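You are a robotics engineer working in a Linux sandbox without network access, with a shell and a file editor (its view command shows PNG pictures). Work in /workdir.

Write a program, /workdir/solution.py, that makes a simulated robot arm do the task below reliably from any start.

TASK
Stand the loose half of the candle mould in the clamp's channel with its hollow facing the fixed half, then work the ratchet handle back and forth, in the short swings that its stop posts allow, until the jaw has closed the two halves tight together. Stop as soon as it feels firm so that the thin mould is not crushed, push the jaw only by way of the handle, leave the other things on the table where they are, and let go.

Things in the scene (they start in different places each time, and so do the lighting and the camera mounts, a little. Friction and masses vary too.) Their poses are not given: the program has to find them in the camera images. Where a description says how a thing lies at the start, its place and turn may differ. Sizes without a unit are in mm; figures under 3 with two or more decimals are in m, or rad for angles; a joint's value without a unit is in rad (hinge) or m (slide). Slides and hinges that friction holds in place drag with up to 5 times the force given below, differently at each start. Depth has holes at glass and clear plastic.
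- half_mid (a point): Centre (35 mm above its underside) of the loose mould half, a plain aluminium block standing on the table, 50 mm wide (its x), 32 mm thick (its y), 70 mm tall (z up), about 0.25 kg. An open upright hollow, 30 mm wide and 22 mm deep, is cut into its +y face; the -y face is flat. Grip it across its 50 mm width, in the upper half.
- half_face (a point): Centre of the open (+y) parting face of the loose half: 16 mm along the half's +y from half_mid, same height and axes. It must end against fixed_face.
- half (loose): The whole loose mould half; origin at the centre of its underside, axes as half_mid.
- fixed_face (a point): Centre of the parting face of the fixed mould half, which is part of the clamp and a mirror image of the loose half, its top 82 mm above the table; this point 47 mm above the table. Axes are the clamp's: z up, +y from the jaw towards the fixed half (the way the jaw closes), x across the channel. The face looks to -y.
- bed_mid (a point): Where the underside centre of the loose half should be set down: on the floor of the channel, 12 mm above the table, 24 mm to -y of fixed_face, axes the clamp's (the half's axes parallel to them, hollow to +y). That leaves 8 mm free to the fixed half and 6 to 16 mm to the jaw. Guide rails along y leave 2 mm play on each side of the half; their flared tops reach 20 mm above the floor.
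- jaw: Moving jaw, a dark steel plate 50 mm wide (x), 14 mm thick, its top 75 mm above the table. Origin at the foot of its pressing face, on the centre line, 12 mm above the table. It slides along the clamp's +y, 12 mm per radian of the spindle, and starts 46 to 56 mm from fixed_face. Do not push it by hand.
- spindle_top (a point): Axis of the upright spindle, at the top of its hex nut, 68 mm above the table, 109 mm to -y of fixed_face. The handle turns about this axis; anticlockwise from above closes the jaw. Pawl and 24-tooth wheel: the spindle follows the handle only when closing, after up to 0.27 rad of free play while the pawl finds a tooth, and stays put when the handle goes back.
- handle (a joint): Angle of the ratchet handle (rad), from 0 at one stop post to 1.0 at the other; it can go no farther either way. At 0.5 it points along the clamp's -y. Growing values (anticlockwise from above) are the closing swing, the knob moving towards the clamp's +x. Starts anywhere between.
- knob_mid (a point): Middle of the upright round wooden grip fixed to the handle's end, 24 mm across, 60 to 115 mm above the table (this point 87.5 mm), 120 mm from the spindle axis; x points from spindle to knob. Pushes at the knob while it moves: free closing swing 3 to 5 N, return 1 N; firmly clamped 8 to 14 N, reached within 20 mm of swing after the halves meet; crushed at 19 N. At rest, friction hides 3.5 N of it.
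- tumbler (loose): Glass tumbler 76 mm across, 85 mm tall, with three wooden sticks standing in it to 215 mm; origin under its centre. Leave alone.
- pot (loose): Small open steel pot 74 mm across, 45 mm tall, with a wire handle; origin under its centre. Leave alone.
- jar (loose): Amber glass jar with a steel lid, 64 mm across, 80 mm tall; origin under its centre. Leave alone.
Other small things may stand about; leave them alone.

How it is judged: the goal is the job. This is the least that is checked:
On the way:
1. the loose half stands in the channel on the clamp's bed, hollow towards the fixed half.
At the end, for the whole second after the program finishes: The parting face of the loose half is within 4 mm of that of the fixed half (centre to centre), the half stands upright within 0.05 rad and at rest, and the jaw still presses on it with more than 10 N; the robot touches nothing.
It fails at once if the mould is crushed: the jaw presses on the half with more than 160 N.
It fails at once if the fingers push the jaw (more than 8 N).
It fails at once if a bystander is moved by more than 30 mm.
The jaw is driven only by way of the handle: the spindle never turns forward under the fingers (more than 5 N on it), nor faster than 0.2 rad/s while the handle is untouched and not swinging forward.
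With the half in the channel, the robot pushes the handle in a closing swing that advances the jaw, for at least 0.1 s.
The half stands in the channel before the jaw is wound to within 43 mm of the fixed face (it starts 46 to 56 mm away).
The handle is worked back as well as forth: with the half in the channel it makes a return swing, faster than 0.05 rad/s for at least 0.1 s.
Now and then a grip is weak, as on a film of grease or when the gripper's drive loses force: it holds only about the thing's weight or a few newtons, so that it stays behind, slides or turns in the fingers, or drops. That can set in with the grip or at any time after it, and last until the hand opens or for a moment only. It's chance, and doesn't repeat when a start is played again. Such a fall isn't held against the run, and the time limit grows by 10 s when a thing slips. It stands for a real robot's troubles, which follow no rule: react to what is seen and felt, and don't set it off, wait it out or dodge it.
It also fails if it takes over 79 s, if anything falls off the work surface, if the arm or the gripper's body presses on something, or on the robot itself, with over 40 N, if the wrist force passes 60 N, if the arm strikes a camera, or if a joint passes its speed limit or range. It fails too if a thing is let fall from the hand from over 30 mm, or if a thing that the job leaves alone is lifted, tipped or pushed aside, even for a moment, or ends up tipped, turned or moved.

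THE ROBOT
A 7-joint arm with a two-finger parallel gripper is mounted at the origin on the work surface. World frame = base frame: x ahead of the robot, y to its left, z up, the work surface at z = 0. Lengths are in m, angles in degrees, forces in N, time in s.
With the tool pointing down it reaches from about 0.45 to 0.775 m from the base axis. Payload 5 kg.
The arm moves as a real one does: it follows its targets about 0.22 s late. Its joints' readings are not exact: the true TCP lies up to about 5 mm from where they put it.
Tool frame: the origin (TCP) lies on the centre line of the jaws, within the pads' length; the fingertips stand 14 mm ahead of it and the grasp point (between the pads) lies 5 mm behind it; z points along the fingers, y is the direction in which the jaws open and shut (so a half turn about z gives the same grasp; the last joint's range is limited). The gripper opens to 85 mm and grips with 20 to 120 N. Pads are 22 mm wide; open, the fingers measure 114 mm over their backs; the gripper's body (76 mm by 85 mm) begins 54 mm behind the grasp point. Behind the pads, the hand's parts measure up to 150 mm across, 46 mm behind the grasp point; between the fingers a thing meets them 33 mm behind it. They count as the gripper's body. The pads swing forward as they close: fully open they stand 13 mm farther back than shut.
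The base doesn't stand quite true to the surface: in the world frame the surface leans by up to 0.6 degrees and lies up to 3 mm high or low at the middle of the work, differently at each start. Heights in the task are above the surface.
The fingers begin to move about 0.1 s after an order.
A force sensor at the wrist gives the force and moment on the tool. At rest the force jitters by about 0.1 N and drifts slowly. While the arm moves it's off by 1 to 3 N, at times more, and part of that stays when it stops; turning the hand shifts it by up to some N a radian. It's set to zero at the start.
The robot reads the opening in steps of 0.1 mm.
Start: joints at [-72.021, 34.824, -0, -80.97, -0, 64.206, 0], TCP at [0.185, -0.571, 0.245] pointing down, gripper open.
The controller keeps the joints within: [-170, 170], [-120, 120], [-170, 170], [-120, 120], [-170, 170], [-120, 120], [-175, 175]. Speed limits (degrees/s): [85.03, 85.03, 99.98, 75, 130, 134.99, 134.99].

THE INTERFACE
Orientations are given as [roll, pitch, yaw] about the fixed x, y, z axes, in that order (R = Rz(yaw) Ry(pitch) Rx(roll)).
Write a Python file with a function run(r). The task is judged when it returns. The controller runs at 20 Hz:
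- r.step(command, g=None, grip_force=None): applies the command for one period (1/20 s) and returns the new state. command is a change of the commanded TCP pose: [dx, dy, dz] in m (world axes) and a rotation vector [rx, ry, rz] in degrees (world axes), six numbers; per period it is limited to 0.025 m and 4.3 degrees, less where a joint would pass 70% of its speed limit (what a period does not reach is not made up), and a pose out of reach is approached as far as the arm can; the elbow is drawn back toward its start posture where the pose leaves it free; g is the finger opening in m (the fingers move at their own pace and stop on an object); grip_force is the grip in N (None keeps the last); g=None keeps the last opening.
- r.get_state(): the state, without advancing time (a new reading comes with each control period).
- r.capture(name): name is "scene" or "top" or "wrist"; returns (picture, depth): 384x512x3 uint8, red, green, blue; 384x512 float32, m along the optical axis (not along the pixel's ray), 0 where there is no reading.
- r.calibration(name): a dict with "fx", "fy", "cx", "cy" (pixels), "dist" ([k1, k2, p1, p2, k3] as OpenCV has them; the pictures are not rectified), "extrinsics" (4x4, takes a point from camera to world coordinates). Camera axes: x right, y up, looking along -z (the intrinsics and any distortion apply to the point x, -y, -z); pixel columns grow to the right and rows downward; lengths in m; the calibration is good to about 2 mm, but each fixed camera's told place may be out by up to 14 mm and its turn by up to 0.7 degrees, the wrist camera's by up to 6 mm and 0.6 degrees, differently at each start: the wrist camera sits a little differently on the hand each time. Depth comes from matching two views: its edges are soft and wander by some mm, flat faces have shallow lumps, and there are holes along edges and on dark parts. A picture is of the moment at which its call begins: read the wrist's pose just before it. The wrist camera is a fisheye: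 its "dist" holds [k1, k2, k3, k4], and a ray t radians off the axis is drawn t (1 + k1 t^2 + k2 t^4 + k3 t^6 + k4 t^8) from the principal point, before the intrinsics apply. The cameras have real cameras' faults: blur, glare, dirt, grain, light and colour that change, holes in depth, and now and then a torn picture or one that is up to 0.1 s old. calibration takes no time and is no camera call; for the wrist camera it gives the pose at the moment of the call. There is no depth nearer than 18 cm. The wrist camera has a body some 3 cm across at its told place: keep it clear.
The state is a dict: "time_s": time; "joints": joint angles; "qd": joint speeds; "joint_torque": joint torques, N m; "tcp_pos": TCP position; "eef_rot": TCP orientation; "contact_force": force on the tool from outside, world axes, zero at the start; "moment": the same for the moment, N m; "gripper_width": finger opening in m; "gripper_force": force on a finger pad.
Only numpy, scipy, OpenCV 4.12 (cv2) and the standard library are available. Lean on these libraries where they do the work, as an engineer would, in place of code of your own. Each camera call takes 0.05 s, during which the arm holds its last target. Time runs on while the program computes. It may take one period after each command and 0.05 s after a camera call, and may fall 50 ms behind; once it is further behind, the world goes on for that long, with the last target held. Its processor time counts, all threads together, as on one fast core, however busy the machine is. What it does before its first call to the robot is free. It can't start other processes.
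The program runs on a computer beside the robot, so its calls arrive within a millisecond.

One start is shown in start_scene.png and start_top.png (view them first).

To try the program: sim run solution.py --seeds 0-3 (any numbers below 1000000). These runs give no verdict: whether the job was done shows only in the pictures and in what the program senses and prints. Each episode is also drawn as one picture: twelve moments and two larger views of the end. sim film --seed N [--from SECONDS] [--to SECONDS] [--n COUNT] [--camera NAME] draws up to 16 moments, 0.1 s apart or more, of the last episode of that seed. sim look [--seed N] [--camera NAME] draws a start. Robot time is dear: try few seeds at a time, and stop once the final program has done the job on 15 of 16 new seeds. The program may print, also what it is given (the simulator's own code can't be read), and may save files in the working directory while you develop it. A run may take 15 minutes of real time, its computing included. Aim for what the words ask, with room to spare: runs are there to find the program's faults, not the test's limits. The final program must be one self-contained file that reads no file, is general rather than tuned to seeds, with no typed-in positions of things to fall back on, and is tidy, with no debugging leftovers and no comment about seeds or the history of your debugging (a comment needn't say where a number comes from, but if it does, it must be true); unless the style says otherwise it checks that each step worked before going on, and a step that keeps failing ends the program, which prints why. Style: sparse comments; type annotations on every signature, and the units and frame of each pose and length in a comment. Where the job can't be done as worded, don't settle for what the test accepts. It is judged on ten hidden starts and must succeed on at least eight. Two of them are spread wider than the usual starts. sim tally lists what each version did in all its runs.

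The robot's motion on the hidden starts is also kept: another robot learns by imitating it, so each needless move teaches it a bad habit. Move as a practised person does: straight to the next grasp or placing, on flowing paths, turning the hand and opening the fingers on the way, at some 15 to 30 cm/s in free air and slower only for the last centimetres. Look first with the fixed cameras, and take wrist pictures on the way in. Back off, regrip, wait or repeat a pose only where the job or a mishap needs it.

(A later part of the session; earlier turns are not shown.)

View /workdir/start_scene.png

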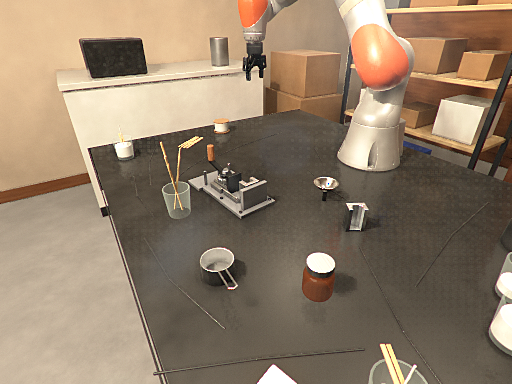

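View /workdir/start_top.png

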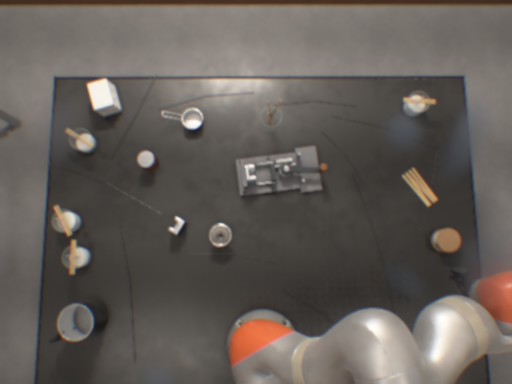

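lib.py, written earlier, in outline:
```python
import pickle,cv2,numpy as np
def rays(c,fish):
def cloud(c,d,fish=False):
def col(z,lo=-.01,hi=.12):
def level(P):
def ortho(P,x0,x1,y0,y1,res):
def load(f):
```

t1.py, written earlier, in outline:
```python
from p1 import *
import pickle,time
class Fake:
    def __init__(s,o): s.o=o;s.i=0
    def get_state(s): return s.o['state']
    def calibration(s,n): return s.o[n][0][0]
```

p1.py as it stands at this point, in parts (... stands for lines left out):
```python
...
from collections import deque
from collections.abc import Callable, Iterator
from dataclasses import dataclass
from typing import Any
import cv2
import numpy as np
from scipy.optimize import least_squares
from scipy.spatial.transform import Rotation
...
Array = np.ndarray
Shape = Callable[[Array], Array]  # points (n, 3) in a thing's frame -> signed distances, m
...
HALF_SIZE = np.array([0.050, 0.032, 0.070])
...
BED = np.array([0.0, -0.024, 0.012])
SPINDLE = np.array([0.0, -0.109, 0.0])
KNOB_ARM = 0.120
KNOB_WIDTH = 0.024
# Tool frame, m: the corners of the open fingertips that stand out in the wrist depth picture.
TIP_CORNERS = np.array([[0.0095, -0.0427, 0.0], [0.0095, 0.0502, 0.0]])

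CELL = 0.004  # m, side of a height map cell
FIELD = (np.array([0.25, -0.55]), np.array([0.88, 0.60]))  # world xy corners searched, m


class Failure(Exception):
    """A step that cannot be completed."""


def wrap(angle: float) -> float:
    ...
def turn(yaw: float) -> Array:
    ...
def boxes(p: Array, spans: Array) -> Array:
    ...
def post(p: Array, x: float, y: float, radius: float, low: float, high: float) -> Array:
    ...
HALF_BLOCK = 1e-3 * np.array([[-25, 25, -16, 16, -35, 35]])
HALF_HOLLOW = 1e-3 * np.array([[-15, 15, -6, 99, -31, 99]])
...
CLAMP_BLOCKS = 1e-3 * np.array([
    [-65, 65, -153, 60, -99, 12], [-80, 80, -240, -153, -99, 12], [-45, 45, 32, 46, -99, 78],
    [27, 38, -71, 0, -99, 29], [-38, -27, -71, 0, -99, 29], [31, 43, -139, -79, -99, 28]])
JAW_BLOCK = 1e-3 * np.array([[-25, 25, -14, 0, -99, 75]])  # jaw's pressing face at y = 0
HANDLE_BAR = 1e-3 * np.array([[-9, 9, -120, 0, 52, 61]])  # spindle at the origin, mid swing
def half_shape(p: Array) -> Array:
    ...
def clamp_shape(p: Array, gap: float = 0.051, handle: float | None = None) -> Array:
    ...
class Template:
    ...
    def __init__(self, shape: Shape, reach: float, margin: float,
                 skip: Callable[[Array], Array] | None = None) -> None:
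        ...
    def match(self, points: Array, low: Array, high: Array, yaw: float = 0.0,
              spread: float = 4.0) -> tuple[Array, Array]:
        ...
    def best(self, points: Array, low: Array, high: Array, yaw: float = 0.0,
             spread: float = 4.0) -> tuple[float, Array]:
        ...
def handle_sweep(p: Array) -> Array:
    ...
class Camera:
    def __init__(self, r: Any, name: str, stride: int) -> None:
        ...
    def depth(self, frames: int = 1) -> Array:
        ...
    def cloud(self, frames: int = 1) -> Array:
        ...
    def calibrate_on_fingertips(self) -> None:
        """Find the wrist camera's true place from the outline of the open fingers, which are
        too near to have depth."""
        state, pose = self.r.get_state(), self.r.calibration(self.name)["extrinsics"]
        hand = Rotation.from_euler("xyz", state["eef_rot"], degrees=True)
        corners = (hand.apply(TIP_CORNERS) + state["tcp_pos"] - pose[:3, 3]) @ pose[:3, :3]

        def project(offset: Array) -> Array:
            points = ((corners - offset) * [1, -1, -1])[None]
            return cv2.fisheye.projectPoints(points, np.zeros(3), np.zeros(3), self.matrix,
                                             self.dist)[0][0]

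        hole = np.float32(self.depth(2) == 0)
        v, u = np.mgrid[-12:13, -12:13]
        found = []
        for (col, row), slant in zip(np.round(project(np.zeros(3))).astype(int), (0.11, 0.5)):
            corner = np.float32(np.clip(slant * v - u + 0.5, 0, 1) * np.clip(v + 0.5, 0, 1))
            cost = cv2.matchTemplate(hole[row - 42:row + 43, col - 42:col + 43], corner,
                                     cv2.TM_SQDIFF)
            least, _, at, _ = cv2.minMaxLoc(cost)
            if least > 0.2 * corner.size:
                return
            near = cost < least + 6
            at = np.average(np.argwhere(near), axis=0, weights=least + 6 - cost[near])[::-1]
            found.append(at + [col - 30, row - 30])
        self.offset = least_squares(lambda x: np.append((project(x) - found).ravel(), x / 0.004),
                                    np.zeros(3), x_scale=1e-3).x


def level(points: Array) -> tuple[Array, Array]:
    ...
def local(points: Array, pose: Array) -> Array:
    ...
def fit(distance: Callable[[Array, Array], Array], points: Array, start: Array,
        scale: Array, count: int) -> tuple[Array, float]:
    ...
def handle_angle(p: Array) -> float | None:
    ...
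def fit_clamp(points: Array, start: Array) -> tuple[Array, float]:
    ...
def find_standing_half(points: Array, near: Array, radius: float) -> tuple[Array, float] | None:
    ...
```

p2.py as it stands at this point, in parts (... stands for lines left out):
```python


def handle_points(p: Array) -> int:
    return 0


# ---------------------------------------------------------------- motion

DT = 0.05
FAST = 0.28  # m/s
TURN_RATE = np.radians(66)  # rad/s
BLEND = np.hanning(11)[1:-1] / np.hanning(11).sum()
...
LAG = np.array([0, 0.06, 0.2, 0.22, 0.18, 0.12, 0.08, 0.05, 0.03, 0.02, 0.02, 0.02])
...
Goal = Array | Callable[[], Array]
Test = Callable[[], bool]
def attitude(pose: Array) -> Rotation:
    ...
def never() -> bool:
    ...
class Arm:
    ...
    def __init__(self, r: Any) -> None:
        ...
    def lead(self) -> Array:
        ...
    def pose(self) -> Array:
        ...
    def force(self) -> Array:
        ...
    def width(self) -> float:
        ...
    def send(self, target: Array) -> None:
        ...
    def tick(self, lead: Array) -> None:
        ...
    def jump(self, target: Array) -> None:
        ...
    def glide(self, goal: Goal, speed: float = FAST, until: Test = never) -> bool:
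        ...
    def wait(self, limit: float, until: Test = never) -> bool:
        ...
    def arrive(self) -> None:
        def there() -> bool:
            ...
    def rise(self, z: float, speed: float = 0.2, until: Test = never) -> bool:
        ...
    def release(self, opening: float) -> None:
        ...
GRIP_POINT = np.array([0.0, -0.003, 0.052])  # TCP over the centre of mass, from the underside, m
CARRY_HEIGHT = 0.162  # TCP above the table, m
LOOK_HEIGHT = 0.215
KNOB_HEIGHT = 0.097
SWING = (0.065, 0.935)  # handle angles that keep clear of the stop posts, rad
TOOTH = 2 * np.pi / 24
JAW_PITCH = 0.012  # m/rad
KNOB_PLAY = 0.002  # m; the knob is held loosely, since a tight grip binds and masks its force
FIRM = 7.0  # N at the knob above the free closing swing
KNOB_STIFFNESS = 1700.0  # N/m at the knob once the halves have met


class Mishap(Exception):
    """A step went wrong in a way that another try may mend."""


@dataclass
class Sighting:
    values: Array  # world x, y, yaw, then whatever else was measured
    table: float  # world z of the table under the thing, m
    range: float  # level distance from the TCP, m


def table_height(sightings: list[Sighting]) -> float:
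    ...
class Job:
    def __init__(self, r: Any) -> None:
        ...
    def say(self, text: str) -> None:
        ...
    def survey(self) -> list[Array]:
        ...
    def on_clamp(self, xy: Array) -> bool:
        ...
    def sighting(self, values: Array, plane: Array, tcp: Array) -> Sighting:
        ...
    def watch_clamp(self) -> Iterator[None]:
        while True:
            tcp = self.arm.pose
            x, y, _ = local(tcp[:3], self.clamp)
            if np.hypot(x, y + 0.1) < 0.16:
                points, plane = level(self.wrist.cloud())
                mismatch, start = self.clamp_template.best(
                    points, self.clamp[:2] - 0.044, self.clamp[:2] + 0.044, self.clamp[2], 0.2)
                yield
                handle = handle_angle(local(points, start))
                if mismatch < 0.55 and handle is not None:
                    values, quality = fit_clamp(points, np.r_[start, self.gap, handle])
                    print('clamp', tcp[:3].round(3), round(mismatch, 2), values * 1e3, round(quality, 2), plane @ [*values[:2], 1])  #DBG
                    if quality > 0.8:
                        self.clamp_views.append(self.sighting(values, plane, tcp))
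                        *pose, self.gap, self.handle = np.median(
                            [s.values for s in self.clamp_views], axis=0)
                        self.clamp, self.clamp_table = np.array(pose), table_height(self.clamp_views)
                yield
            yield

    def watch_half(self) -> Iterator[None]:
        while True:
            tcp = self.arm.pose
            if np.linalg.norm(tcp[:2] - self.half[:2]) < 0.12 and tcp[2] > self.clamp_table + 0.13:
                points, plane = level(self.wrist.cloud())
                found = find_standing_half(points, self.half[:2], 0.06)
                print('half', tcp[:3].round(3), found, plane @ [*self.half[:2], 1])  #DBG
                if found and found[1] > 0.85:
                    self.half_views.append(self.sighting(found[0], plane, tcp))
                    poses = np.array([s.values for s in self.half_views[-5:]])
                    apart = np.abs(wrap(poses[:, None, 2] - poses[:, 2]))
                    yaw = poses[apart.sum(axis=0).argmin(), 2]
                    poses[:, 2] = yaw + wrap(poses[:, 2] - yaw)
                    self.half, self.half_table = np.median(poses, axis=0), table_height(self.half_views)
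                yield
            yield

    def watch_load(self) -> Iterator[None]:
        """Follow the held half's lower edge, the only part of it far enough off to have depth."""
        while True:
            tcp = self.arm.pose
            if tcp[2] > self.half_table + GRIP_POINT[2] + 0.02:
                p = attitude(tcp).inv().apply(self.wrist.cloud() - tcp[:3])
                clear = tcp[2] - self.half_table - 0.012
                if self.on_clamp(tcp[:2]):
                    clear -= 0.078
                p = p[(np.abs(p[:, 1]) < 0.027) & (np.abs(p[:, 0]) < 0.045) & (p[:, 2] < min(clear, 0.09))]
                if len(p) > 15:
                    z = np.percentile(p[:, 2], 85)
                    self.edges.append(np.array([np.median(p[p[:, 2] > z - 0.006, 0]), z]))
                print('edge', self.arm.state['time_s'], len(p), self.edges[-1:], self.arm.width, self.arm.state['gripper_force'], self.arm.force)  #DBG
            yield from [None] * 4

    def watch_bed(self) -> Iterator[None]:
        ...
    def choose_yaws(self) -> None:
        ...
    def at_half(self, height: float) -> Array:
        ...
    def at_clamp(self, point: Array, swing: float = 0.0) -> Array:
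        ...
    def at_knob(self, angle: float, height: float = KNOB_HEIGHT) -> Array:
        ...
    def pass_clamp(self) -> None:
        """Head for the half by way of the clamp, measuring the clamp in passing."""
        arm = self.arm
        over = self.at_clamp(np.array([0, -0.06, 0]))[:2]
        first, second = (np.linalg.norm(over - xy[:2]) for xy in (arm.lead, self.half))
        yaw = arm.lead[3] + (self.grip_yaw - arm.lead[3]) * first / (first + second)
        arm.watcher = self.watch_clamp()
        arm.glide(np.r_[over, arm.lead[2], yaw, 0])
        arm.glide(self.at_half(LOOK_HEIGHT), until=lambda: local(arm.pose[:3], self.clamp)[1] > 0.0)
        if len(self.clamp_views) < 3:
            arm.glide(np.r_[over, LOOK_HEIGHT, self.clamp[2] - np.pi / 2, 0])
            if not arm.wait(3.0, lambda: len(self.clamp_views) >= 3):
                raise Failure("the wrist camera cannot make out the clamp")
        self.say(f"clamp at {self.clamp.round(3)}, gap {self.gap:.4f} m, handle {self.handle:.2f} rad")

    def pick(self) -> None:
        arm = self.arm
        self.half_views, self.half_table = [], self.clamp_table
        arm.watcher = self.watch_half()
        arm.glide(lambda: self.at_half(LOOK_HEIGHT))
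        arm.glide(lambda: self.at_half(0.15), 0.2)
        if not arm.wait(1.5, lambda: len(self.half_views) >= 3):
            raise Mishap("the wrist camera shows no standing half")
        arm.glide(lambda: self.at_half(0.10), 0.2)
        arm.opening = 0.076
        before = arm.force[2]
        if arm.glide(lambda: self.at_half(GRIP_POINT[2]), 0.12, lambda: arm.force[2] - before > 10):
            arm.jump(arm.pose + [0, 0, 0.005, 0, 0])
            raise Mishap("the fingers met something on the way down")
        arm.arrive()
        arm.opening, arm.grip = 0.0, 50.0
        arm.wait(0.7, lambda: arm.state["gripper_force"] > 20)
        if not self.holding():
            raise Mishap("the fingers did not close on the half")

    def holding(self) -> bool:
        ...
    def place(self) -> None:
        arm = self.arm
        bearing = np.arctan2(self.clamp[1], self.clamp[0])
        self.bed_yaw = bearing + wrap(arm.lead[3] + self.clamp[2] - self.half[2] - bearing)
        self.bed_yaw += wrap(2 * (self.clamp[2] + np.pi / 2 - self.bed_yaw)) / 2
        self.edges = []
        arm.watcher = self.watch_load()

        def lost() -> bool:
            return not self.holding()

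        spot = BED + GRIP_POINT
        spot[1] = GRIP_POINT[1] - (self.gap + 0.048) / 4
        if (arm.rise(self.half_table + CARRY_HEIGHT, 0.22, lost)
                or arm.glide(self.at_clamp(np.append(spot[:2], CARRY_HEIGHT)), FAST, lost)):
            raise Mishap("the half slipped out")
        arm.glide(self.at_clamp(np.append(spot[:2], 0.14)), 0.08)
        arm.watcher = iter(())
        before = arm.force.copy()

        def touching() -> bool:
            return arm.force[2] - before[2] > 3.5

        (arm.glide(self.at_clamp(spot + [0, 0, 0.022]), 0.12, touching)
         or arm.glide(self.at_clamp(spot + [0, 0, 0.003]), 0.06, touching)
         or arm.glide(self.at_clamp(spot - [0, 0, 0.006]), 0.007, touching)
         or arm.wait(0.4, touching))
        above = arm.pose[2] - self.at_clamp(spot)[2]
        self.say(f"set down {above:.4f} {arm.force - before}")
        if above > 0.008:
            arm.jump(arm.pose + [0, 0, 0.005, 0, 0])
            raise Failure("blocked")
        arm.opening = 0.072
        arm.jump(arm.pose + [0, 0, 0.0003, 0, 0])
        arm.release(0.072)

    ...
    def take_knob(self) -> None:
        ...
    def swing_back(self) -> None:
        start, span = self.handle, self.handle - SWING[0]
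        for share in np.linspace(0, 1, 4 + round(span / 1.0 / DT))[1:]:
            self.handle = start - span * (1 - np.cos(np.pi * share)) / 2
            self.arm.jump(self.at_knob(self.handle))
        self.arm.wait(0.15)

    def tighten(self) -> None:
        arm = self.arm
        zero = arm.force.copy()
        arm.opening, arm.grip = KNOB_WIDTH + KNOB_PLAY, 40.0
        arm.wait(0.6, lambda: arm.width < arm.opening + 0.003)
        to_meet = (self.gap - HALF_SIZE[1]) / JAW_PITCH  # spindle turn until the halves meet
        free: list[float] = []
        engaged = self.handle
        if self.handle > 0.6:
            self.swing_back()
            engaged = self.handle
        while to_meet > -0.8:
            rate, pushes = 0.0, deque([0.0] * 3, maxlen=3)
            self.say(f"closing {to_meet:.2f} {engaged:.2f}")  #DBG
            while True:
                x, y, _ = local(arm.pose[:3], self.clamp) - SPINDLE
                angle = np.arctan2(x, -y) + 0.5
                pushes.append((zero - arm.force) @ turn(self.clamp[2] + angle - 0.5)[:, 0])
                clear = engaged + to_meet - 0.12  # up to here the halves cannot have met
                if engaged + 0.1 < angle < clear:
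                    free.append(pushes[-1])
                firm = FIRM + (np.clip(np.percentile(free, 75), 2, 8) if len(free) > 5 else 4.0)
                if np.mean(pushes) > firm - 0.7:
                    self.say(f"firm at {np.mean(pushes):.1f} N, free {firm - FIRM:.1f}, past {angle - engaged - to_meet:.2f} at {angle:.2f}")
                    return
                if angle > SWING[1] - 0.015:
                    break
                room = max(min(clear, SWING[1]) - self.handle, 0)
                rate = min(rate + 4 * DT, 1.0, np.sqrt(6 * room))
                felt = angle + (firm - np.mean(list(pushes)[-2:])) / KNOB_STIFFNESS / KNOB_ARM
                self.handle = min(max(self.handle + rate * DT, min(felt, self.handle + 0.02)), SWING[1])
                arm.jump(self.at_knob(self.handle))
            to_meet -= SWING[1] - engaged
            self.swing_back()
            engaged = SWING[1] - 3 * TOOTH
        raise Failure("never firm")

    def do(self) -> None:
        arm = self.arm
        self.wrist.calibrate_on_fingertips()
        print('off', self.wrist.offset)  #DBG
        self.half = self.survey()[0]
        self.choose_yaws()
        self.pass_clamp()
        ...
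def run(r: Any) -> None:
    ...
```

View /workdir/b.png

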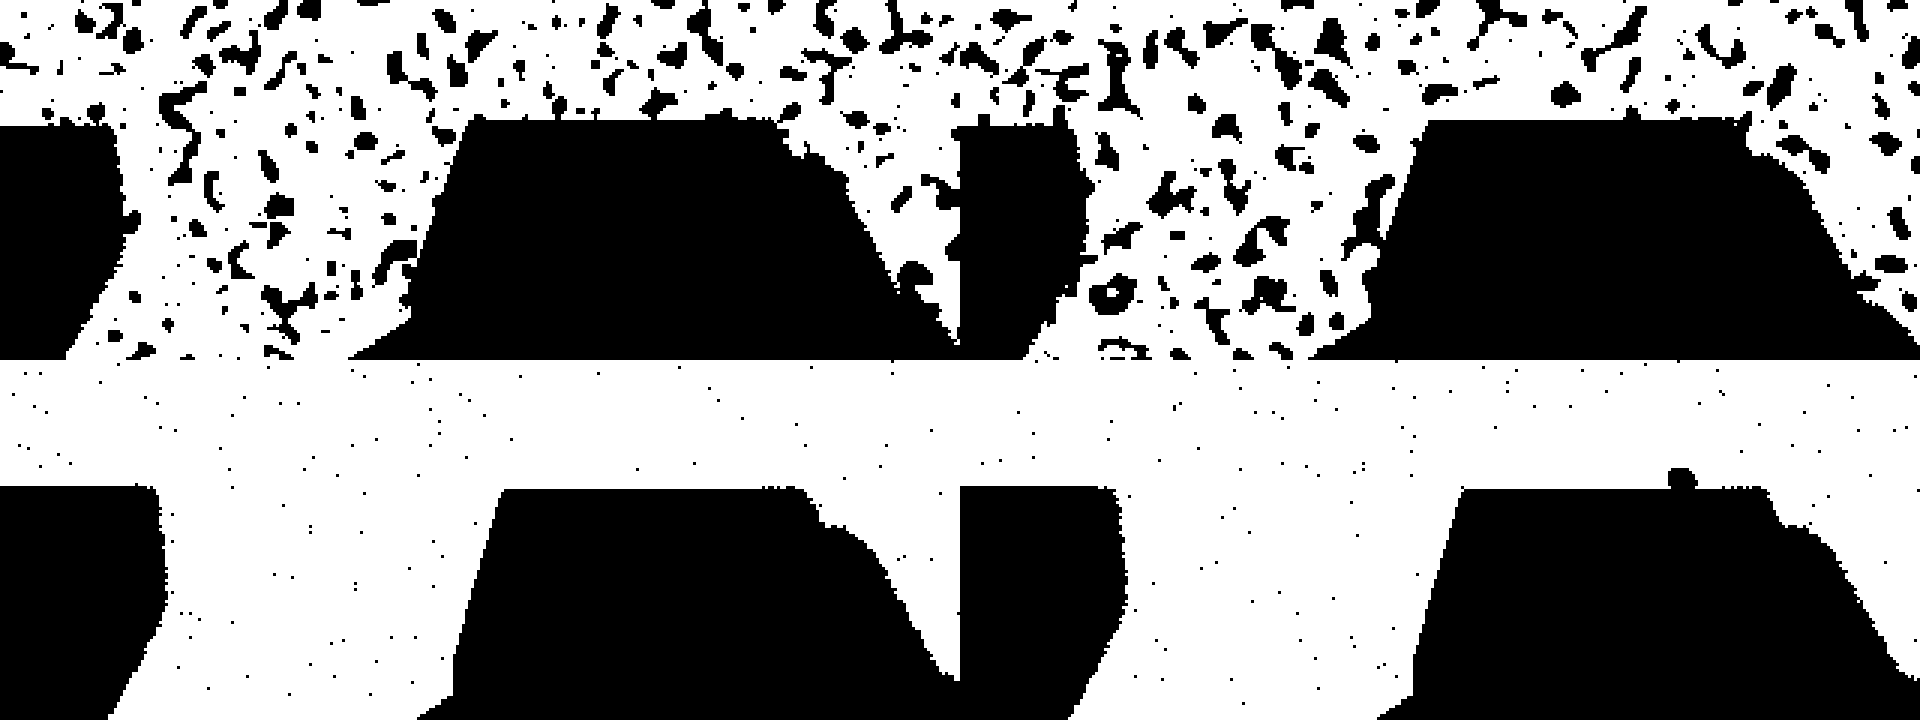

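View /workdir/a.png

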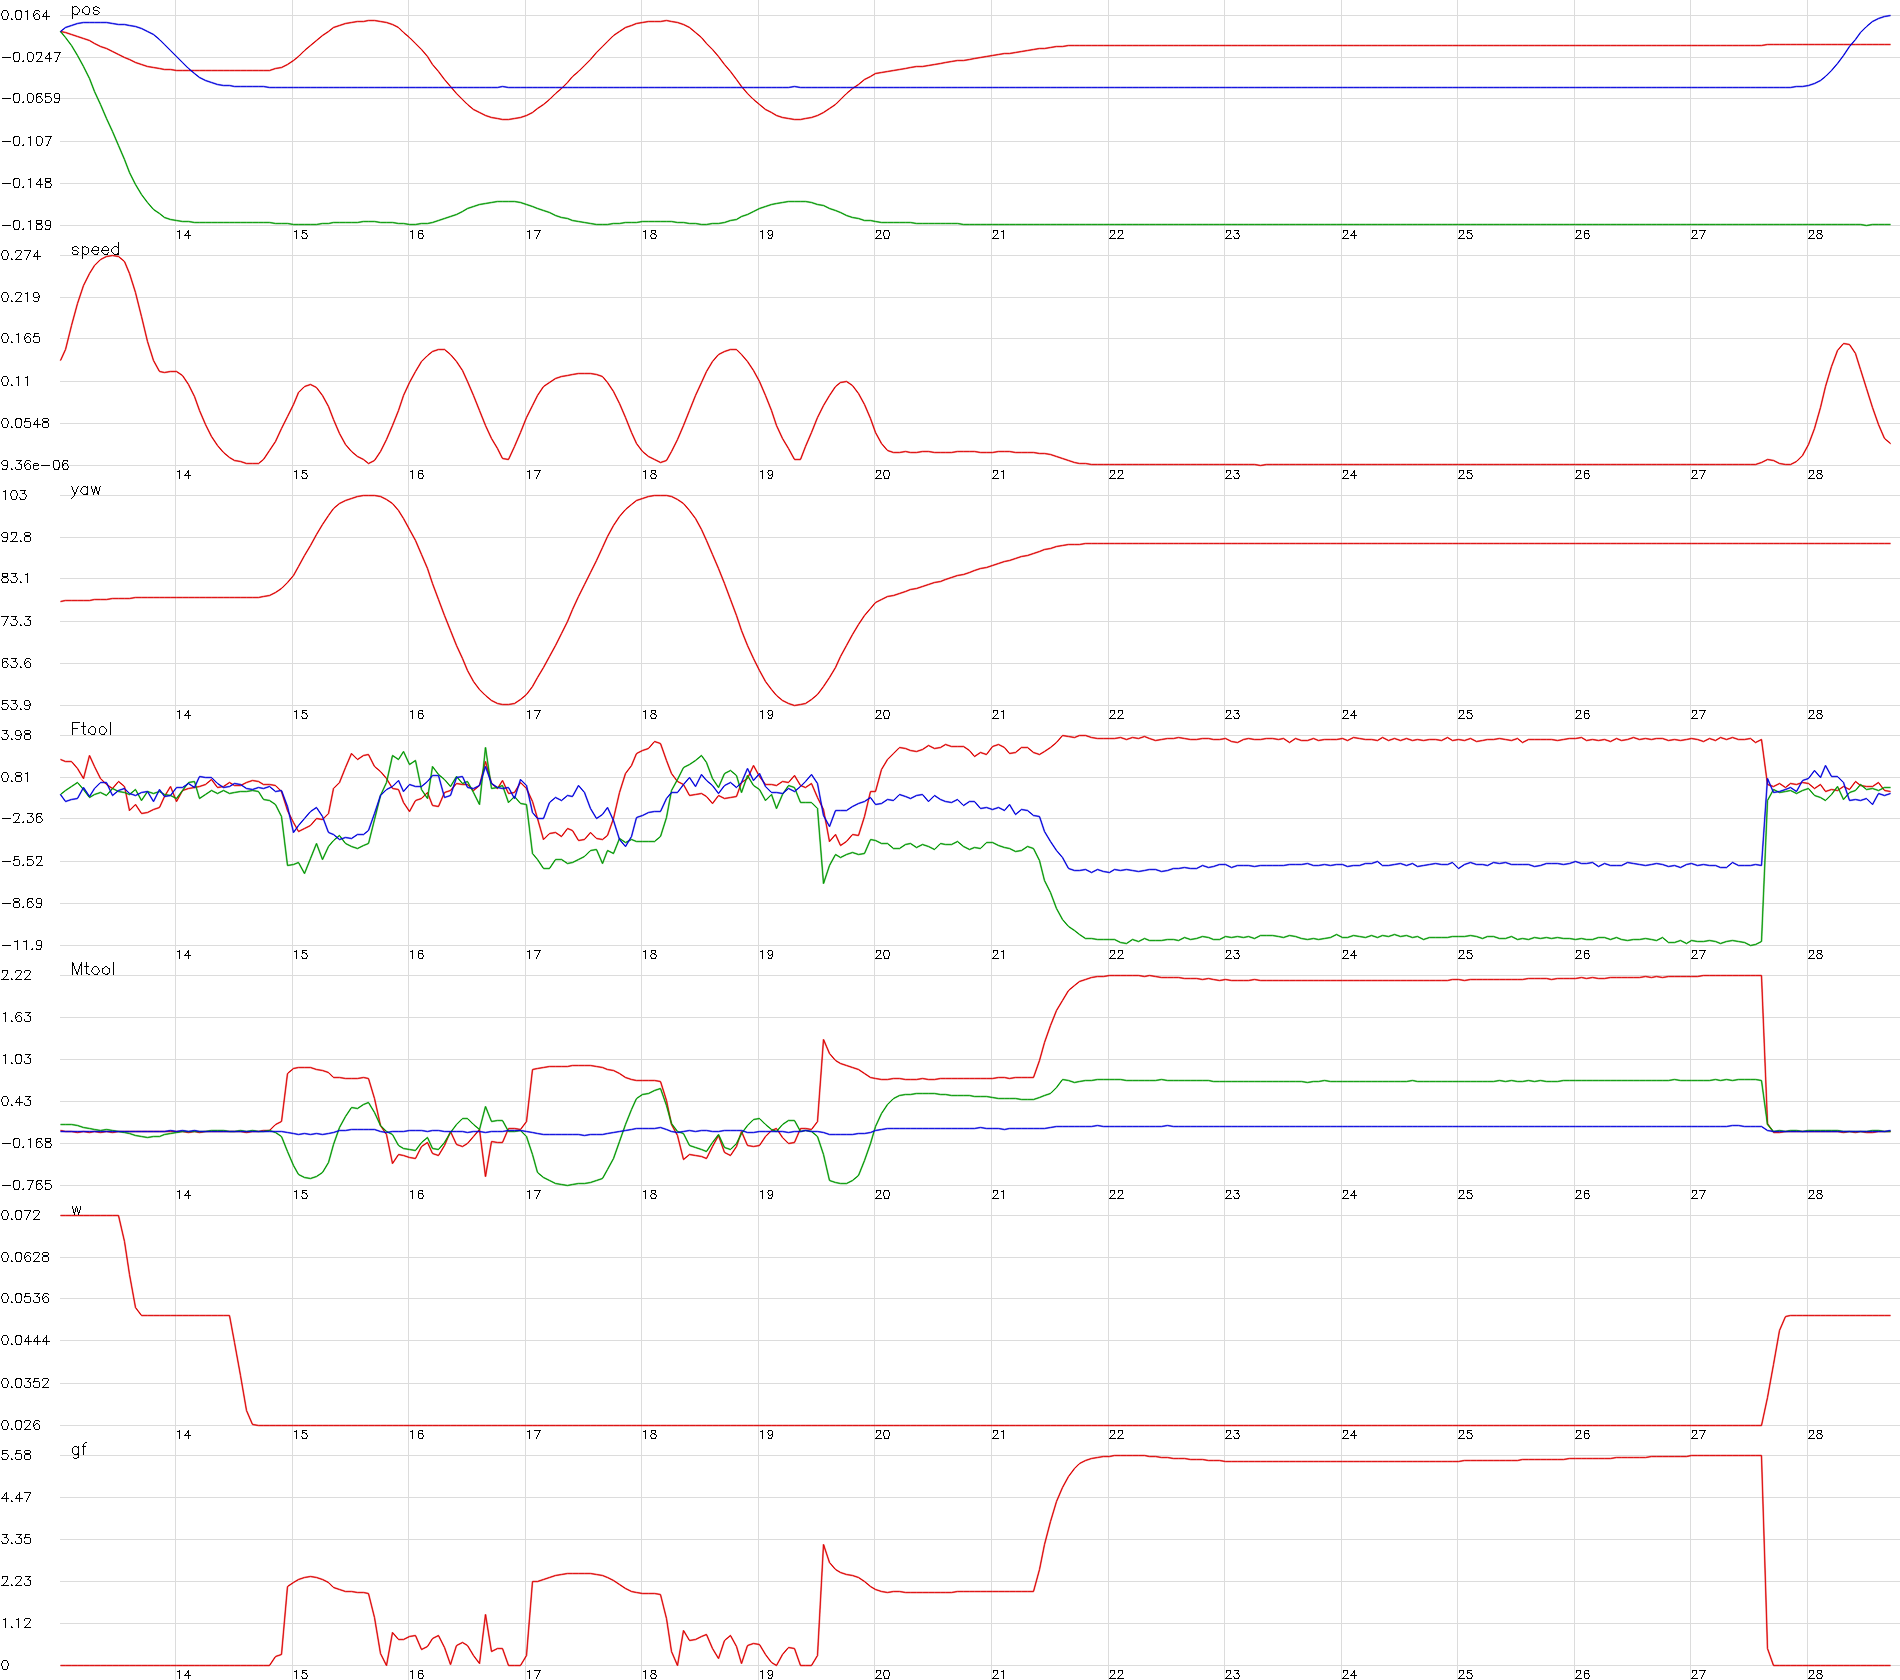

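```bash
cd /workdir; cat > v7.py <<'E'
from lib import *
for s in (0,2,3,4,6,7):
    o=pickle.load(open(f'd/s{s}.pkl','rb'));m=np.all([x[2]==0 for x in o['wrist']],0)
    for c0,lo,hi in ((100,100,170),(310,310,420)):
        top=235+np.argmax([m[r:r+5,c0-5:c0+5].mean()>.9 and m[r,c0-5:c0+5].mean()>.6 for r in range(235,300)])
        e=[lo+np.argmin(m[top+k,lo:hi]) for k in range(1,36,2)]
        print(s,top,e[0],(np.array(e)-e[0]).tolist())
E
python3 v7.py
```

```text
0 270 131 [0, 1, 1, 1, 1, 2, 2, 3, 2, 4, 4, 3, 3, 3, 4, 4, 4, 4]
0 267 354 [0, 0, 1, 2, 3, 5, 9, 15, 17, 20, 22, 23, 25, 26, 28, 29, 29, 31]
2 267 131 [0, 1, 1, 2, 3, 3, 3, 2, 3, 3, 4, 4, 4, 4, 4, 4, 5, 4]
2 268 349 [0, 2, 3, 3, 4, 5, 13, 16, 18, 20, 22, 23, 24, 26, 26, 29, 29, 30]
3 262 125 [0, 1, 1, 2, 2, 2, 2, 4, 3, 3, 4, 4, 5, 5, 5, 5, 5, 5]
3 260 350 [0, 1, 2, 3, 4, 6, 6, 16, 18, 22, 23, 24, 26, 28, 29, 30, 31, 31]
4 253 132 [0, 1, 0, 1, 1, 2, 1, 2, 2, 2, 2, 4, 3, 4, 3, 3, 3, 3]
4 251 345 [0, 2, 3, 4, 5, 6, 15, 17, 20, 22, 23, 24, 27, 26, 28, 30, 30, 33]
6 266 128 [0, 1, 1, 1, 2, 3, 2, 2, 3, 4, 3, 3, 4, 4, 4, 4, 4, 4]
6 264 356 [0, 1, 2, 3, 4, 6, 13, 16, 18, 21, 24, 24, 26, 27, 28, 30, 31, 33]
7 262 122 [0, 1, 1, 3, 2, 2, 2, 3, 3, 4, 3, 4, 4, 4, 5, 5, 5, 5]
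7 260 345 [0, 1, 3, 3, 4, 4, 13, 15, 18, 21, 22, 24, 25, 26, 26, 28, 29, 30]
```

```bash
cd /workdir; python3 - <<'E'
s=open('p1.py').read()
a=s.index("        hole = np.float32(self.depth(2) == 0)");b=s.index("        self.offset = least_squares")
s=s[:a]+'''        hole = np.float32(self.depth(3) == 0)
        v, u = np.mgrid[-10:35, -20:41]
        found = []
        for (col, row), outline in zip(np.round(project(np.zeros(3))).astype(int), TIP_OUTLINES):
            tip = np.clip(np.interp(v, *outline) - u + 0.5, 0, 1) * np.clip(v + 0.5, 0, 1)
            cost = cv2.matchTemplate(hole[row - 40:row + 65, col - 50:col + 71], np.float32(tip),
                                     cv2.TM_SQDIFF)
            if cost.min() > 0.2 * tip.size:
                raise Mishap("the wrist camera does not show the fingertips")
            weight = np.maximum(cost.min() + 25 - cost, 0)
            at = np.average(np.argwhere(weight), axis=0, weights=weight[weight > 0])
            found.append(at[::-1] + [col - 30, row - 30])
'''+s[b:]
s=s.replace('''
CELL = 0.004''','''# Pixel rows below each corner, and how far to its right the finger's outline lies there.
TIP_OUTLINES = (([0, 12, 34], [0, 2.3, 4.3]), ([0, 11, 13, 15, 21, 34], [0, 5.5, 13, 16, 22.5, 31]))

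CELL = 0.004''')
s=s.replace('''def wrap(''','''class Mishap(Exception):
    """A step went wrong in a way that another try may mend."""


def wrap(''',1)
open('p1.py','w').write(s)
s=open('p2.py').read()
s=s.replace('''class Mishap(Exception):
    """A step went wrong in a way that another try may mend."""


''','').replace('''def handle_points(p: Array) -> int:
    return 0


''','')
a=s.index("        (arm.glide(self.at_clamp(spot + [0, 0, 0.022])");b=s.index("        arm.opening = 0.072")
s=s[:a]+'''        for _ in range(5):
            for height, speed in ((0.033, 0.13), (0.003, 0.04), (-0.006, 0.007)):
                goal = self.at_clamp(spot + [0, 0, height])
                if arm.lead[2] > goal[2] and arm.glide(goal, speed, touching):
                    break
            else:
                arm.wait(0.4, touching)
            above = arm.pose[2] - self.at_clamp(spot)[2]
            self.say(f"set down {above:.4f} {arm.force - before}")
            if above < 0.006:
                break
            spot[0] += 0.002 * np.sign((arm.force - before) @ turn(self.clamp[2])[:, 0])
            arm.jump(self.at_clamp(spot + [0, 0, above + 0.003]))
            arm.wait(0.5)
        else:
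            raise Failure("blocked")
'''+s[b:]
a=s.index("    def tighten(");b=s.index("    def do(")
s=s[:a]+'''    def tighten(self) -> None:
        arm = self.arm
        zero = arm.force.copy()
        arm.opening, arm.grip = KNOB_WIDTH + KNOB_PLAY, 40.0
        arm.wait(0.6, lambda: arm.width < arm.opening + 0.003)
        to_meet = (self.gap - HALF_SIZE[1]) / JAW_PITCH  # spindle turn until the halves meet
        free: list[float] = []
        if self.handle > 0.6:
            self.swing_back()
        while to_meet > -0.8:
            rate, start = 0.0, self.handle
            engaged = start  # the pawl has not driven the spindle before this angle
            while True:
                x, y, _ = local(arm.pose[:3], self.clamp) - SPINDLE
                angle = np.arctan2(x, -y) + 0.5
                push = max(2 * arm.state["gripper_force"],
                           (zero - arm.force) @ turn(self.clamp[2] + angle - 0.5)[:, 0] - 3)
                if push < 2.2 and angle < start + TOOTH + 0.04:
                    engaged = max(angle, start)
                clear = engaged + to_meet - 0.13  # up to here the halves cannot have met
                if engaged + 0.1 < angle < clear:
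                    free.append(push)
                firm = FIRM + (min(np.median(free), 8) if len(free) > 5 else 4.0)
                if push > firm and self.handle - angle < 0.04:
                    self.say(f"firm at {push:.1f} N, free {firm - FIRM:.1f}, past {angle - engaged - to_meet:.2f} at {angle:.2f}")
                    return
                if angle > SWING[1] - 0.015:
                    break
                room = max(min(clear, SWING[1]) - self.handle, 0)
                rate = min(rate + 4 * DT, 1.0, np.sqrt(6 * room))
                felt = angle + (firm + 2 - push) / KNOB_STIFFNESS / KNOB_ARM
                self.handle = min(max(self.handle + rate * DT, min(felt, self.handle + 0.012)), SWING[1])
                arm.jump(self.at_knob(self.handle))
            to_meet -= SWING[1] - engaged
            self.say(f"closed from {start:.2f} {engaged:.2f} left {to_meet:.2f}")  #DBG
            self.swing_back()
        raise Failure("never firm")

'''+s[b:]
s=s.replace("FIRM = 7.0","FIRM = 5.8")
s=s.replace("print('clamp',","0 and print('clamp',").replace("print('half',","0 and print('half',").replace("print('edge',","0 and print('edge',")
s=s.replace('''        self.say(f"clamp at {self.clamp.round(3)}''','''        print(len(self.clamp_views), np.std([s.values for s in self.clamp_views], axis=0))  #DBG
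        self.say(f"clamp at {self.clamp.round(3)}''')
s=s.replace('''        arm.opening = 0.076
''','''        arm.opening = 0.076
        print(len(self.half_views), self.half, np.std([s.values for s in self.half_views], axis=0))  #DBG
''')
open('p2.py','w').write(s)
E
cat > t2.py <<'E'
from t1 import *
for s in range(8):
    r=Fake(pickle.load(open(f'd/s{s}.pkl','rb')))
    w=Camera(r,'wrist',2);w.calibrate_on_fingertips();print(s,'off',(w.offset*1e3).round(1))
E
python3 t2.py; rm d/log*; cat p1.py p2.py tail.py > dev.py; sim run dev.py --seeds 1-1;  sim run dev.py --seeds 3-8
```

```text
0 off [-3.8  4.1 -0.2]
1 off [2.2 3.3 1.1]
2 off [-2.7  4.4  3. ]
3 off [-2.3  0.8 -1.9]
4 off [-2.  -1.9  4.5]
5 off [-3.6 -4.4  1.7]
6 off [-3.9  1.9 -3.6]
7 off [-0.3  1.1 -0.1]
seed 1: ran (23.34 s, 0.29 s of it while the program computed)
  peaks (forces smoothed over 0.04 s; joint_speed as a share of its limit): {'wrist_N': 41.8, 'joint_speed': 0.46}
  printed:
    off [0.0022 0.0033 0.0011]
    [[ 0.217  0.382  0.39   0.175]
     [ 1.048  0.742  0.25  -1.047]] [0.434  0.11   0.1745]
    6 [0.0004 0.0003 0.0018 0.0003 0.0023]
      3.8 s  clamp at [0.445 0.087 0.226], gap 0.0488 m, handle 0.28 rad
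    8 [0.3972 0.3658 0.2365] [0.0003 0.0002 0.0111]
     11.1 s  set down -0.0000 [-5.5286  3.4658 24.8178]
    bed 994 [ 0.0004 -0.0244 -0.0091] 0.9813200498132005
     15.1 s  closed from 0.28 0.30 left 0.76
     18.7 s  closed from 0.06 0.12 left -0.06
     20.8 s  firm at 10.5 N, free 4.4, past 0.11 at 0.18
    d/log2208992.pkl
seed 1 drawn, picture: /workdir/pics/film_15_1.png
1 run
seed 3: ran (24.92 s, 0.33 s of it while the program computed)
  peaks (forces smoothed over 0.04 s; joint_speed as a share of its limit): {'wrist_N': 45.16, 'joint_speed': 0.6}
  printed:
    off [-0.0023  0.0007 -0.0021]
    [[ 0.293  0.338  0.29  -1.047]
     [ 1.022  0.774  0.178 -1.222]] [0.438 0.022 0.   ]
    7 [0.0002 0.0002 0.0028 0.0005 0.006 ]
      3.7 s  clamp at [0.437 0.033 0.04 ], gap 0.0554 m, handle 0.97 rad
    7 [0.3397 0.3036 5.1883] [0.0003 0.0001 0.0189]
     10.9 s  set down 0.0004 [-7.2549  3.1507 25.1447]
    bed 1155 [-0.0002 -0.0256 -0.0253] 0.9564134495641345
     16.2 s  closed from 0.07 0.31 left 1.33
     18.7 s  closed from 0.06 0.15 left 0.54
     22.3 s  firm at 10.3 N, free 4.3, past 0.05 at 0.71
    d/log2209320.pkl
seed 4: ran (24.0 s, 0.25 s of it while the program computed)
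  peaks (forces smoothed over 0.04 s; joint_speed as a share of its limit): {'wrist_N': 17.97, 'joint_speed': 0.46}
  printed:
    off [-0.002  -0.002   0.0046]
    [[ 0.218  0.466  0.186 -0.349]
     [ 1.038  0.754  0.222 -1.047]] [ 0.61    0.13   -0.1745]
    7 [0.0008 0.0004 0.0026 0.0004 0.0057]
      4.2 s  clamp at [ 0.62   0.127 -0.205], gap 0.0490 m, handle 0.94 rad
    7 [0.4751 0.1807 5.8122] [0.0003 0.0003 0.0112]
     10.4 s  set down -0.0008 [-2.6131 -0.0956 10.2387]
    bed 994 [ 0.0003 -0.025   0.0086] 0.9788293897882939
     15.8 s  closed from 0.07 0.27 left 0.75
     19.4 s  closed from 0.06 0.12 left -0.07
     21.4 s  firm at 10.5 N, free 4.5, past 0.11 at 0.18
    d/log2209318.pkl
seed 5: ran (25.43 s, 0.28 s of it while the program computed)
  peaks (forces smoothed over 0.04 s; joint_speed as a share of its limit): {'wrist_N': 20.19, 'joint_speed': 0.46}
  printed:
    off [-0.0036 -0.0045  0.0017]
    [[ 0.342  0.542  0.334  2.443]
     [ 1.055  0.742  0.186 -0.873]] [ 0.618  -0.07   -0.1745]
    6 [0.0006 0.0004 0.0024 0.0006 0.0082]
      3.5 s  clamp at [ 0.62  -0.075 -0.118], gap 0.0507 m, handle 0.27 rad
    7 [0.5441 0.336  2.5656] [0.0003 0.0003 0.0093]
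     12.7 s  set down 0.0004 [-3.8069 -0.9782 13.4875]
    bed 1065 [ 0.0003 -0.0251  0.0043] 0.9850560398505604
     16.7 s  closed from 0.27 0.43 left 1.06
     19.2 s  closed from 0.06 0.12 left 0.24
     22.8 s  firm at 10.8 N, free 4.9, past 0.10 at 0.47
    d/log2209335.pkl
seed 6: ran (8.44 s, 0.24 s of it while the program computed)
  peaks (forces smoothed over 0.04 s; joint_speed as a share of its limit): {'wrist_N': 8.06, 'joint_speed': 0.4}
  printed:
    off [-0.0039  0.0019 -0.0035]
    [[ 0.369  0.53   0.286 -1.396]
     [ 0.995  0.758  0.198 -0.698]] [0.522 0.098 0.   ]
    6 [0.0002 0.0001 0.0013 0.0003 0.0034]
      3.9 s  clamp at [ 0.528  0.103 -0.067], gap 0.0499 m, handle 0.15 rad
    7 [0.5374 0.2934 4.9258] [0.0003 0.0003 0.0137]
    stopped: the half slipped out
    d/log2209267.pkl
seed 7: ran (8.7 s, 0.2 s of it while the program computed)
  peaks (forces smoothed over 0.04 s; joint_speed as a share of its limit): {'wrist_N': 10.03, 'joint_speed': 0.36}
  printed:
    off [-0.0003  0.0011 -0.0001]
    [[ 0.284  0.502  0.298  0.349]
     [ 1.033  0.75   0.158 -1.396]] [ 0.498  -0.066  -0.1745]
    6 [0.0006 0.0002 0.0024 0.0004 0.0068]
      3.3 s  clamp at [ 0.495 -0.064 -0.135], gap 0.0535 m, handle 0.16 rad
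    9 [0.5069 0.3008 0.4786] [0.0002 0.0002 0.0067]
    stopped: the half slipped out
    d/log2209509.pkl
seed 8: ran (21.36 s, 0.21 s of it while the program computed)
  peaks (forces smoothed over 0.04 s; joint_speed as a share of its limit): {'wrist_N': 20.69, 'joint_speed': 0.41}
  printed:
    off [0.0002 0.0022 0.0005]
    [[ 0.635  0.51   0.266 -0.349]
     [ 1.083  0.734  0.174 -1.047]] [ 0.55   -0.01    0.1745]
    6 [0.0001 0.0004 0.0023 0.0003 0.0113]
      3.6 s  clamp at [ 0.549 -0.007  0.141], gap 0.0473 m, handle 0.15 rad
    6 [0.5135 0.2768 5.8351] [0.0003 0.0003 0.0059]
     10.8 s  set down -0.0001 [-2.7057  1.2707 12.8132]
    bed 1084 [-0.0002 -0.0246 -0.004 ] 0.987546699875467
     15.0 s  closed from 0.15 0.16 left 0.51
     18.8 s  firm at 10.4 N, free 4.5, past 0.10 at 0.72
    d/log2209592.pkl
seed 3 drawn, picture: /workdir/pics/film_21_3.png
seed 4 drawn, picture: /workdir/pics/film_21_4.png
seed 5 drawn, picture: /workdir/pics/film_21_5.png
seed 6 drawn, picture: /workdir/pics/film_21_6.png
seed 7 drawn, picture: /workdir/pics/film_21_7.png
seed 8 drawn, picture: /workdir/pics/film_21_8.png
6 run
```

```bash
cd /workdir; cat > v8.py <<'E'
from lib import *
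import sys
np.set_printoptions(suppress=True,precision=2,linewidth=200)
log,caps=load(sys.argv[1])
for l in log:
    s=l[2]
    if float(sys.argv[2])<s['time_s']<float(sys.argv[3]): print(round(s['time_s'],2),s['tcp_pos']*1e3,s['contact_force'],s['moment'],round(s['gripper_width']*1e3,1),round(s['gripper_force'],2))
E
python3 v8.py d/log2209267.pkl 6.2 9; echo; python3 v8.py d/log2209509.pkl 6.2 9; echo; python3 v8.py d/log2209320.pkl 10 11.3; sim film --seed 6 --from 6.6 --to 8.4 --n 12 --camera wrist;sim film --seed 7 --from 6.9 --to 8.7 --n 12 --camera wrist
```

```text
6.24 [534.54 292.77  57.62] [-0.93  0.19  0.21] [ 0.    0.03 -0.02] 76.0 0.0
6.29 [534.55 292.77  56.89] [-0.97 -0.06  0.22] [ 0.    0.03 -0.03] 76.0 0.0
6.34 [534.57 292.77  56.43] [-1.08  0.02  0.12] [ 0.    0.03 -0.03] 76.0 0.0
6.39 [534.58 292.77  56.13] [-1.16 -0.19 -0.09] [ 0.    0.03 -0.03] 70.3 0.0
6.44 [534.58 292.77  55.95] [-1.2  -0.13  0.04] [ 0.    0.03 -0.03] 63.2 0.0
6.49 [534.59 292.77  55.83] [-1.15 -0.16 -0.02] [ 0.    0.03 -0.04] 55.9 0.0
6.54 [534.62 292.77  55.82] [-4.59 -1.28 22.66] [-0.06  1.26  0.03] 49.4 48.22
6.59 [534.79 292.91  55.97] [-1.11 -0.24  8.2 ] [ 0.17  0.17 -0.02] 49.4 52.71
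6.64 [534.8  292.91  55.98] [-1.44 -0.39  7.67] [ 0.15  0.17 -0.02] 49.4 52.6
6.69 [534.78 292.91  56.02] [-0.73  0.33  2.41] [ 0.26 -0.02 -0.05] 49.4 52.01
6.74 [534.62 292.8   56.2 ] [-0.78  0.24 -2.21] [ 0.07  0.02 -0.03] 49.4 52.05
6.79 [534.49 292.71  57.04] [-0.94 -0.22 -3.1 ] [ 0.01  0.03 -0.04] 49.4 51.9
6.84 [534.44 292.67  58.97] [-0.75 -0.32 -2.41] [ 0.01  0.02 -0.02] 49.9 14.39
6.89 [534.46 292.66  62.31] [-1.09 -0.68 -2.19] [ 0.04  0.04 -0.03] 49.9 10.81
6.94 [534.49 292.66  67.21] [-0.81  0.06 -1.64] [-0.    0.03 -0.03] 49.9 9.17
6.99 [534.56 292.66  73.68] [-1.31 -0.89 -1.43] [-0.08  0.01 -0.03] 49.9 7.3
7.04 [534.67 292.68  81.52] [-1.63 -0.23 -0.87] [-0.02  0.03 -0.04] 49.9 4.68
7.09 [534.79 292.74  90.43] [-1.4  -0.1  -0.36] [-0.01  0.03 -0.03] 45.5 0.0

6.24 [508.38 298.07  71.22] [-0.44  0.3  -0.37] [ 0. -0. -0.] 76.0 0.0
6.29 [508.34 298.02  67.06] [-0.94  0.15  0.04] [ 0.01  0.   -0.  ] 76.0 0.0
6.34 [508.3  297.98  63.75] [-0.28  0.34 -0.4 ] [0.01 0.   0.  ] 76.0 0.0
6.39 [508.28 297.94  61.28] [-0.14  0.17 -0.43] [ 0.01 -0.   -0.  ] 76.0 0.0
6.44 [508.28 297.93  59.56] [-0.02  0.22 -0.16] [ 0.01 -0.01  0.  ] 76.0 0.0
6.49 [508.28 297.92  58.41] [-0.12  0.33  0.16] [ 0.01 -0.    0.  ] 76.0 0.0
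6.54 [508.29 297.91  57.67] [ 0.11  0.12 -0.26] [ 0.01 -0.01 -0.  ] 76.0 0.0
6.59 [508.3  297.91  57.2 ] [0.07 0.02 0.08] [ 0.01 -0.01  0.01] 76.0 0.0
6.64 [508.31 297.91  56.9 ] [0.34 0.01 0.37] [ 0.01 -0.01  0.  ] 70.3 0.0
6.69 [508.32 297.91  56.71] [0.17 0.18 0.33] [ 0.01 -0.01  0.01] 63.2 0.0
6.74 [508.32 297.91  56.59] [ 0.17 -0.09  0.21] [ 0.01 -0.01  0.  ] 55.9 0.0
6.79 [508.34 297.92  56.58] [-1.99 -1.38 29.01] [-0.46  0.64 -0.01] 49.4 46.8
6.84 [508.57 298.05  56.77] [-0.48 -0.57 10.65] [ 0.01 -0.05 -0.01] 49.4 52.53
6.89 [508.57 298.05  56.77] [-0.54 -0.54  9.79] [-0.01 -0.01 -0.  ] 49.4 52.35
6.94 [508.55 298.04  56.82] [0.75 0.09 4.04] [ 0.15 -0.25  0.  ] 49.4 51.78
6.99 [508.42 297.96  57.01] [ 0.14 -0.13 -2.73] [ 0.08 -0.09 -0.  ] 49.2 52.54
7.04 [508.25 297.86  57.83] [-0.21  0.2  -2.7 ] [0.02 0.   0.01] 49.2 52.54
7.09 [508.19 297.82  59.76] [-0.17  0.03 -2.1 ] [ 0.01 -0.01  0.  ] 49.9 9.78
7.14 [508.2  297.82  63.11] [-0.12  0.1  -1.54] [0.01 0.   0.  ] 50.0 4.01
7.19 [508.23 297.82  68.  ] [-0.43 -0.11 -1.32] [-0.01  0.04  0.01] 50.0 3.39
7.24 [508.28 297.84  74.46] [-0.48 -0.1  -1.  ] [-0.02  0.05  0.  ] 50.0 2.81
7.29 [508.37 297.88  82.3 ] [-0.13 -0.27 -0.43] [-0.01  0.06  0.  ] 49.9 2.33
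7.34 [508.51 297.94  91.2 ] [ 0.38  0.2  -0.54] [ 0.01 -0.01  0.  ] 45.1 0.0

10.02 [437.92   4.    82.78] [-0.38 -0.01 -2.87] [ 0.01 -0.01  0.  ] 49.4 51.89
10.07 [437.92   3.99  80.67] [-0.32  0.08 -2.92] [ 0.   -0.01  0.01] 49.4 51.89
10.12 [437.92   3.99  78.6 ] [-0.63 -0.26 -2.8 ] [ 0.   -0.01  0.  ] 49.4 51.89
10.17 [437.91   4.    76.56] [-0.32 -0.37 -2.68] [ 0.01 -0.01 -0.  ] 49.4 51.89
10.22 [437.92   3.99  74.54] [-0.44 -0.68 -2.77] [-0.01 -0.01  0.  ] 49.4 51.89
10.27 [437.91   3.99  72.58] [-0.23 -0.99 -2.74] [-0.01 -0.01 -0.  ] 49.4 51.89
10.32 [437.9    4.    70.72] [-0.63 -0.81 -2.87] [-0. -0.  0.] 49.4 51.89
10.37 [437.89   4.    69.01] [-1.06 -0.27 -3.17] [-0.   -0.01  0.01] 49.4 51.89
10.42 [437.88   4.    67.51] [-0.96 -0.56 -3.16] [ 0.01 -0.    0.  ] 49.4 51.89
10.47 [437.88   4.    66.24] [-0.93 -0.35 -3.02] [0.01 0.   0.  ] 49.4 51.89
10.52 [437.87   3.99  65.21] [-0.76 -0.41 -2.67] [ 0.01 -0.    0.01] 49.4 51.89
10.57 [437.87   3.99  64.38] [-0.55 -0.16 -2.78] [-0.   -0.01  0.  ] 49.4 51.89
10.62 [437.87   3.99  63.71] [-0.71 -0.61 -2.9 ] [ 0.01 -0.    0.  ] 49.4 51.89
10.67 [437.87   3.99  63.16] [-0.4  -0.57 -2.88] [ 0.   -0.01  0.  ] 49.4 51.89
10.72 [437.88   3.98  62.67] [-0.25 -0.62 -3.01] [ 0.   -0.01  0.  ] 49.4 51.89
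10.77 [437.88   3.98  62.24] [-0.36 -0.51 -2.83] [ 0.01 -0.01 -0.  ] 49.4 51.89
10.82 [437.89   3.98  61.84] [-0.41 -0.34 -1.99] [0.01 0.   0.01] 49.4 51.87
10.87 [437.88   4.02  61.56] [-6.46  1.84 22.29] [0.43 1.02 0.02] 49.4 54.36
10.92 [437.88   4.08  61.41] [-11.61   2.44  42.62] [0.54 1.93 0.01] 49.4 56.58
10.97 [437.88   4.1   61.38] [-12.74   2.51  47.03] [0.49 2.19 0.01] 49.4 57.29
11.02 [437.99   4.05  61.24] [-0.82 -0.6  -0.53] [-0.01  0.03  0.  ] 55.3 0.0
11.07 [437.94   4.    61.3 ] [-0.41 -0.46 -0.31] [0. 0. 0.] 62.4 0.0
11.12 [437.91   4.01  61.45] [-0.18 -0.43 -0.26] [0. 0. 0.] 69.6 0.0
11.17 [437.9    4.01  61.58] [-0.31 -0.41 -0.27] [ 0. -0.  0.] 71.9 0.0
11.22 [437.89   4.02  61.69] [-0.43 -0.51 -0.4 ] [-0.   -0.01  0.  ] 72.0 0.0
11.27 [437.88   4.06  61.84] [-0.54 -0.44 -0.54] [0. 0. 0.] 72.0 0.0
picture: /workdir/pics/part_0_6.png
picture: /workdir/pics/part_1_7.png
```

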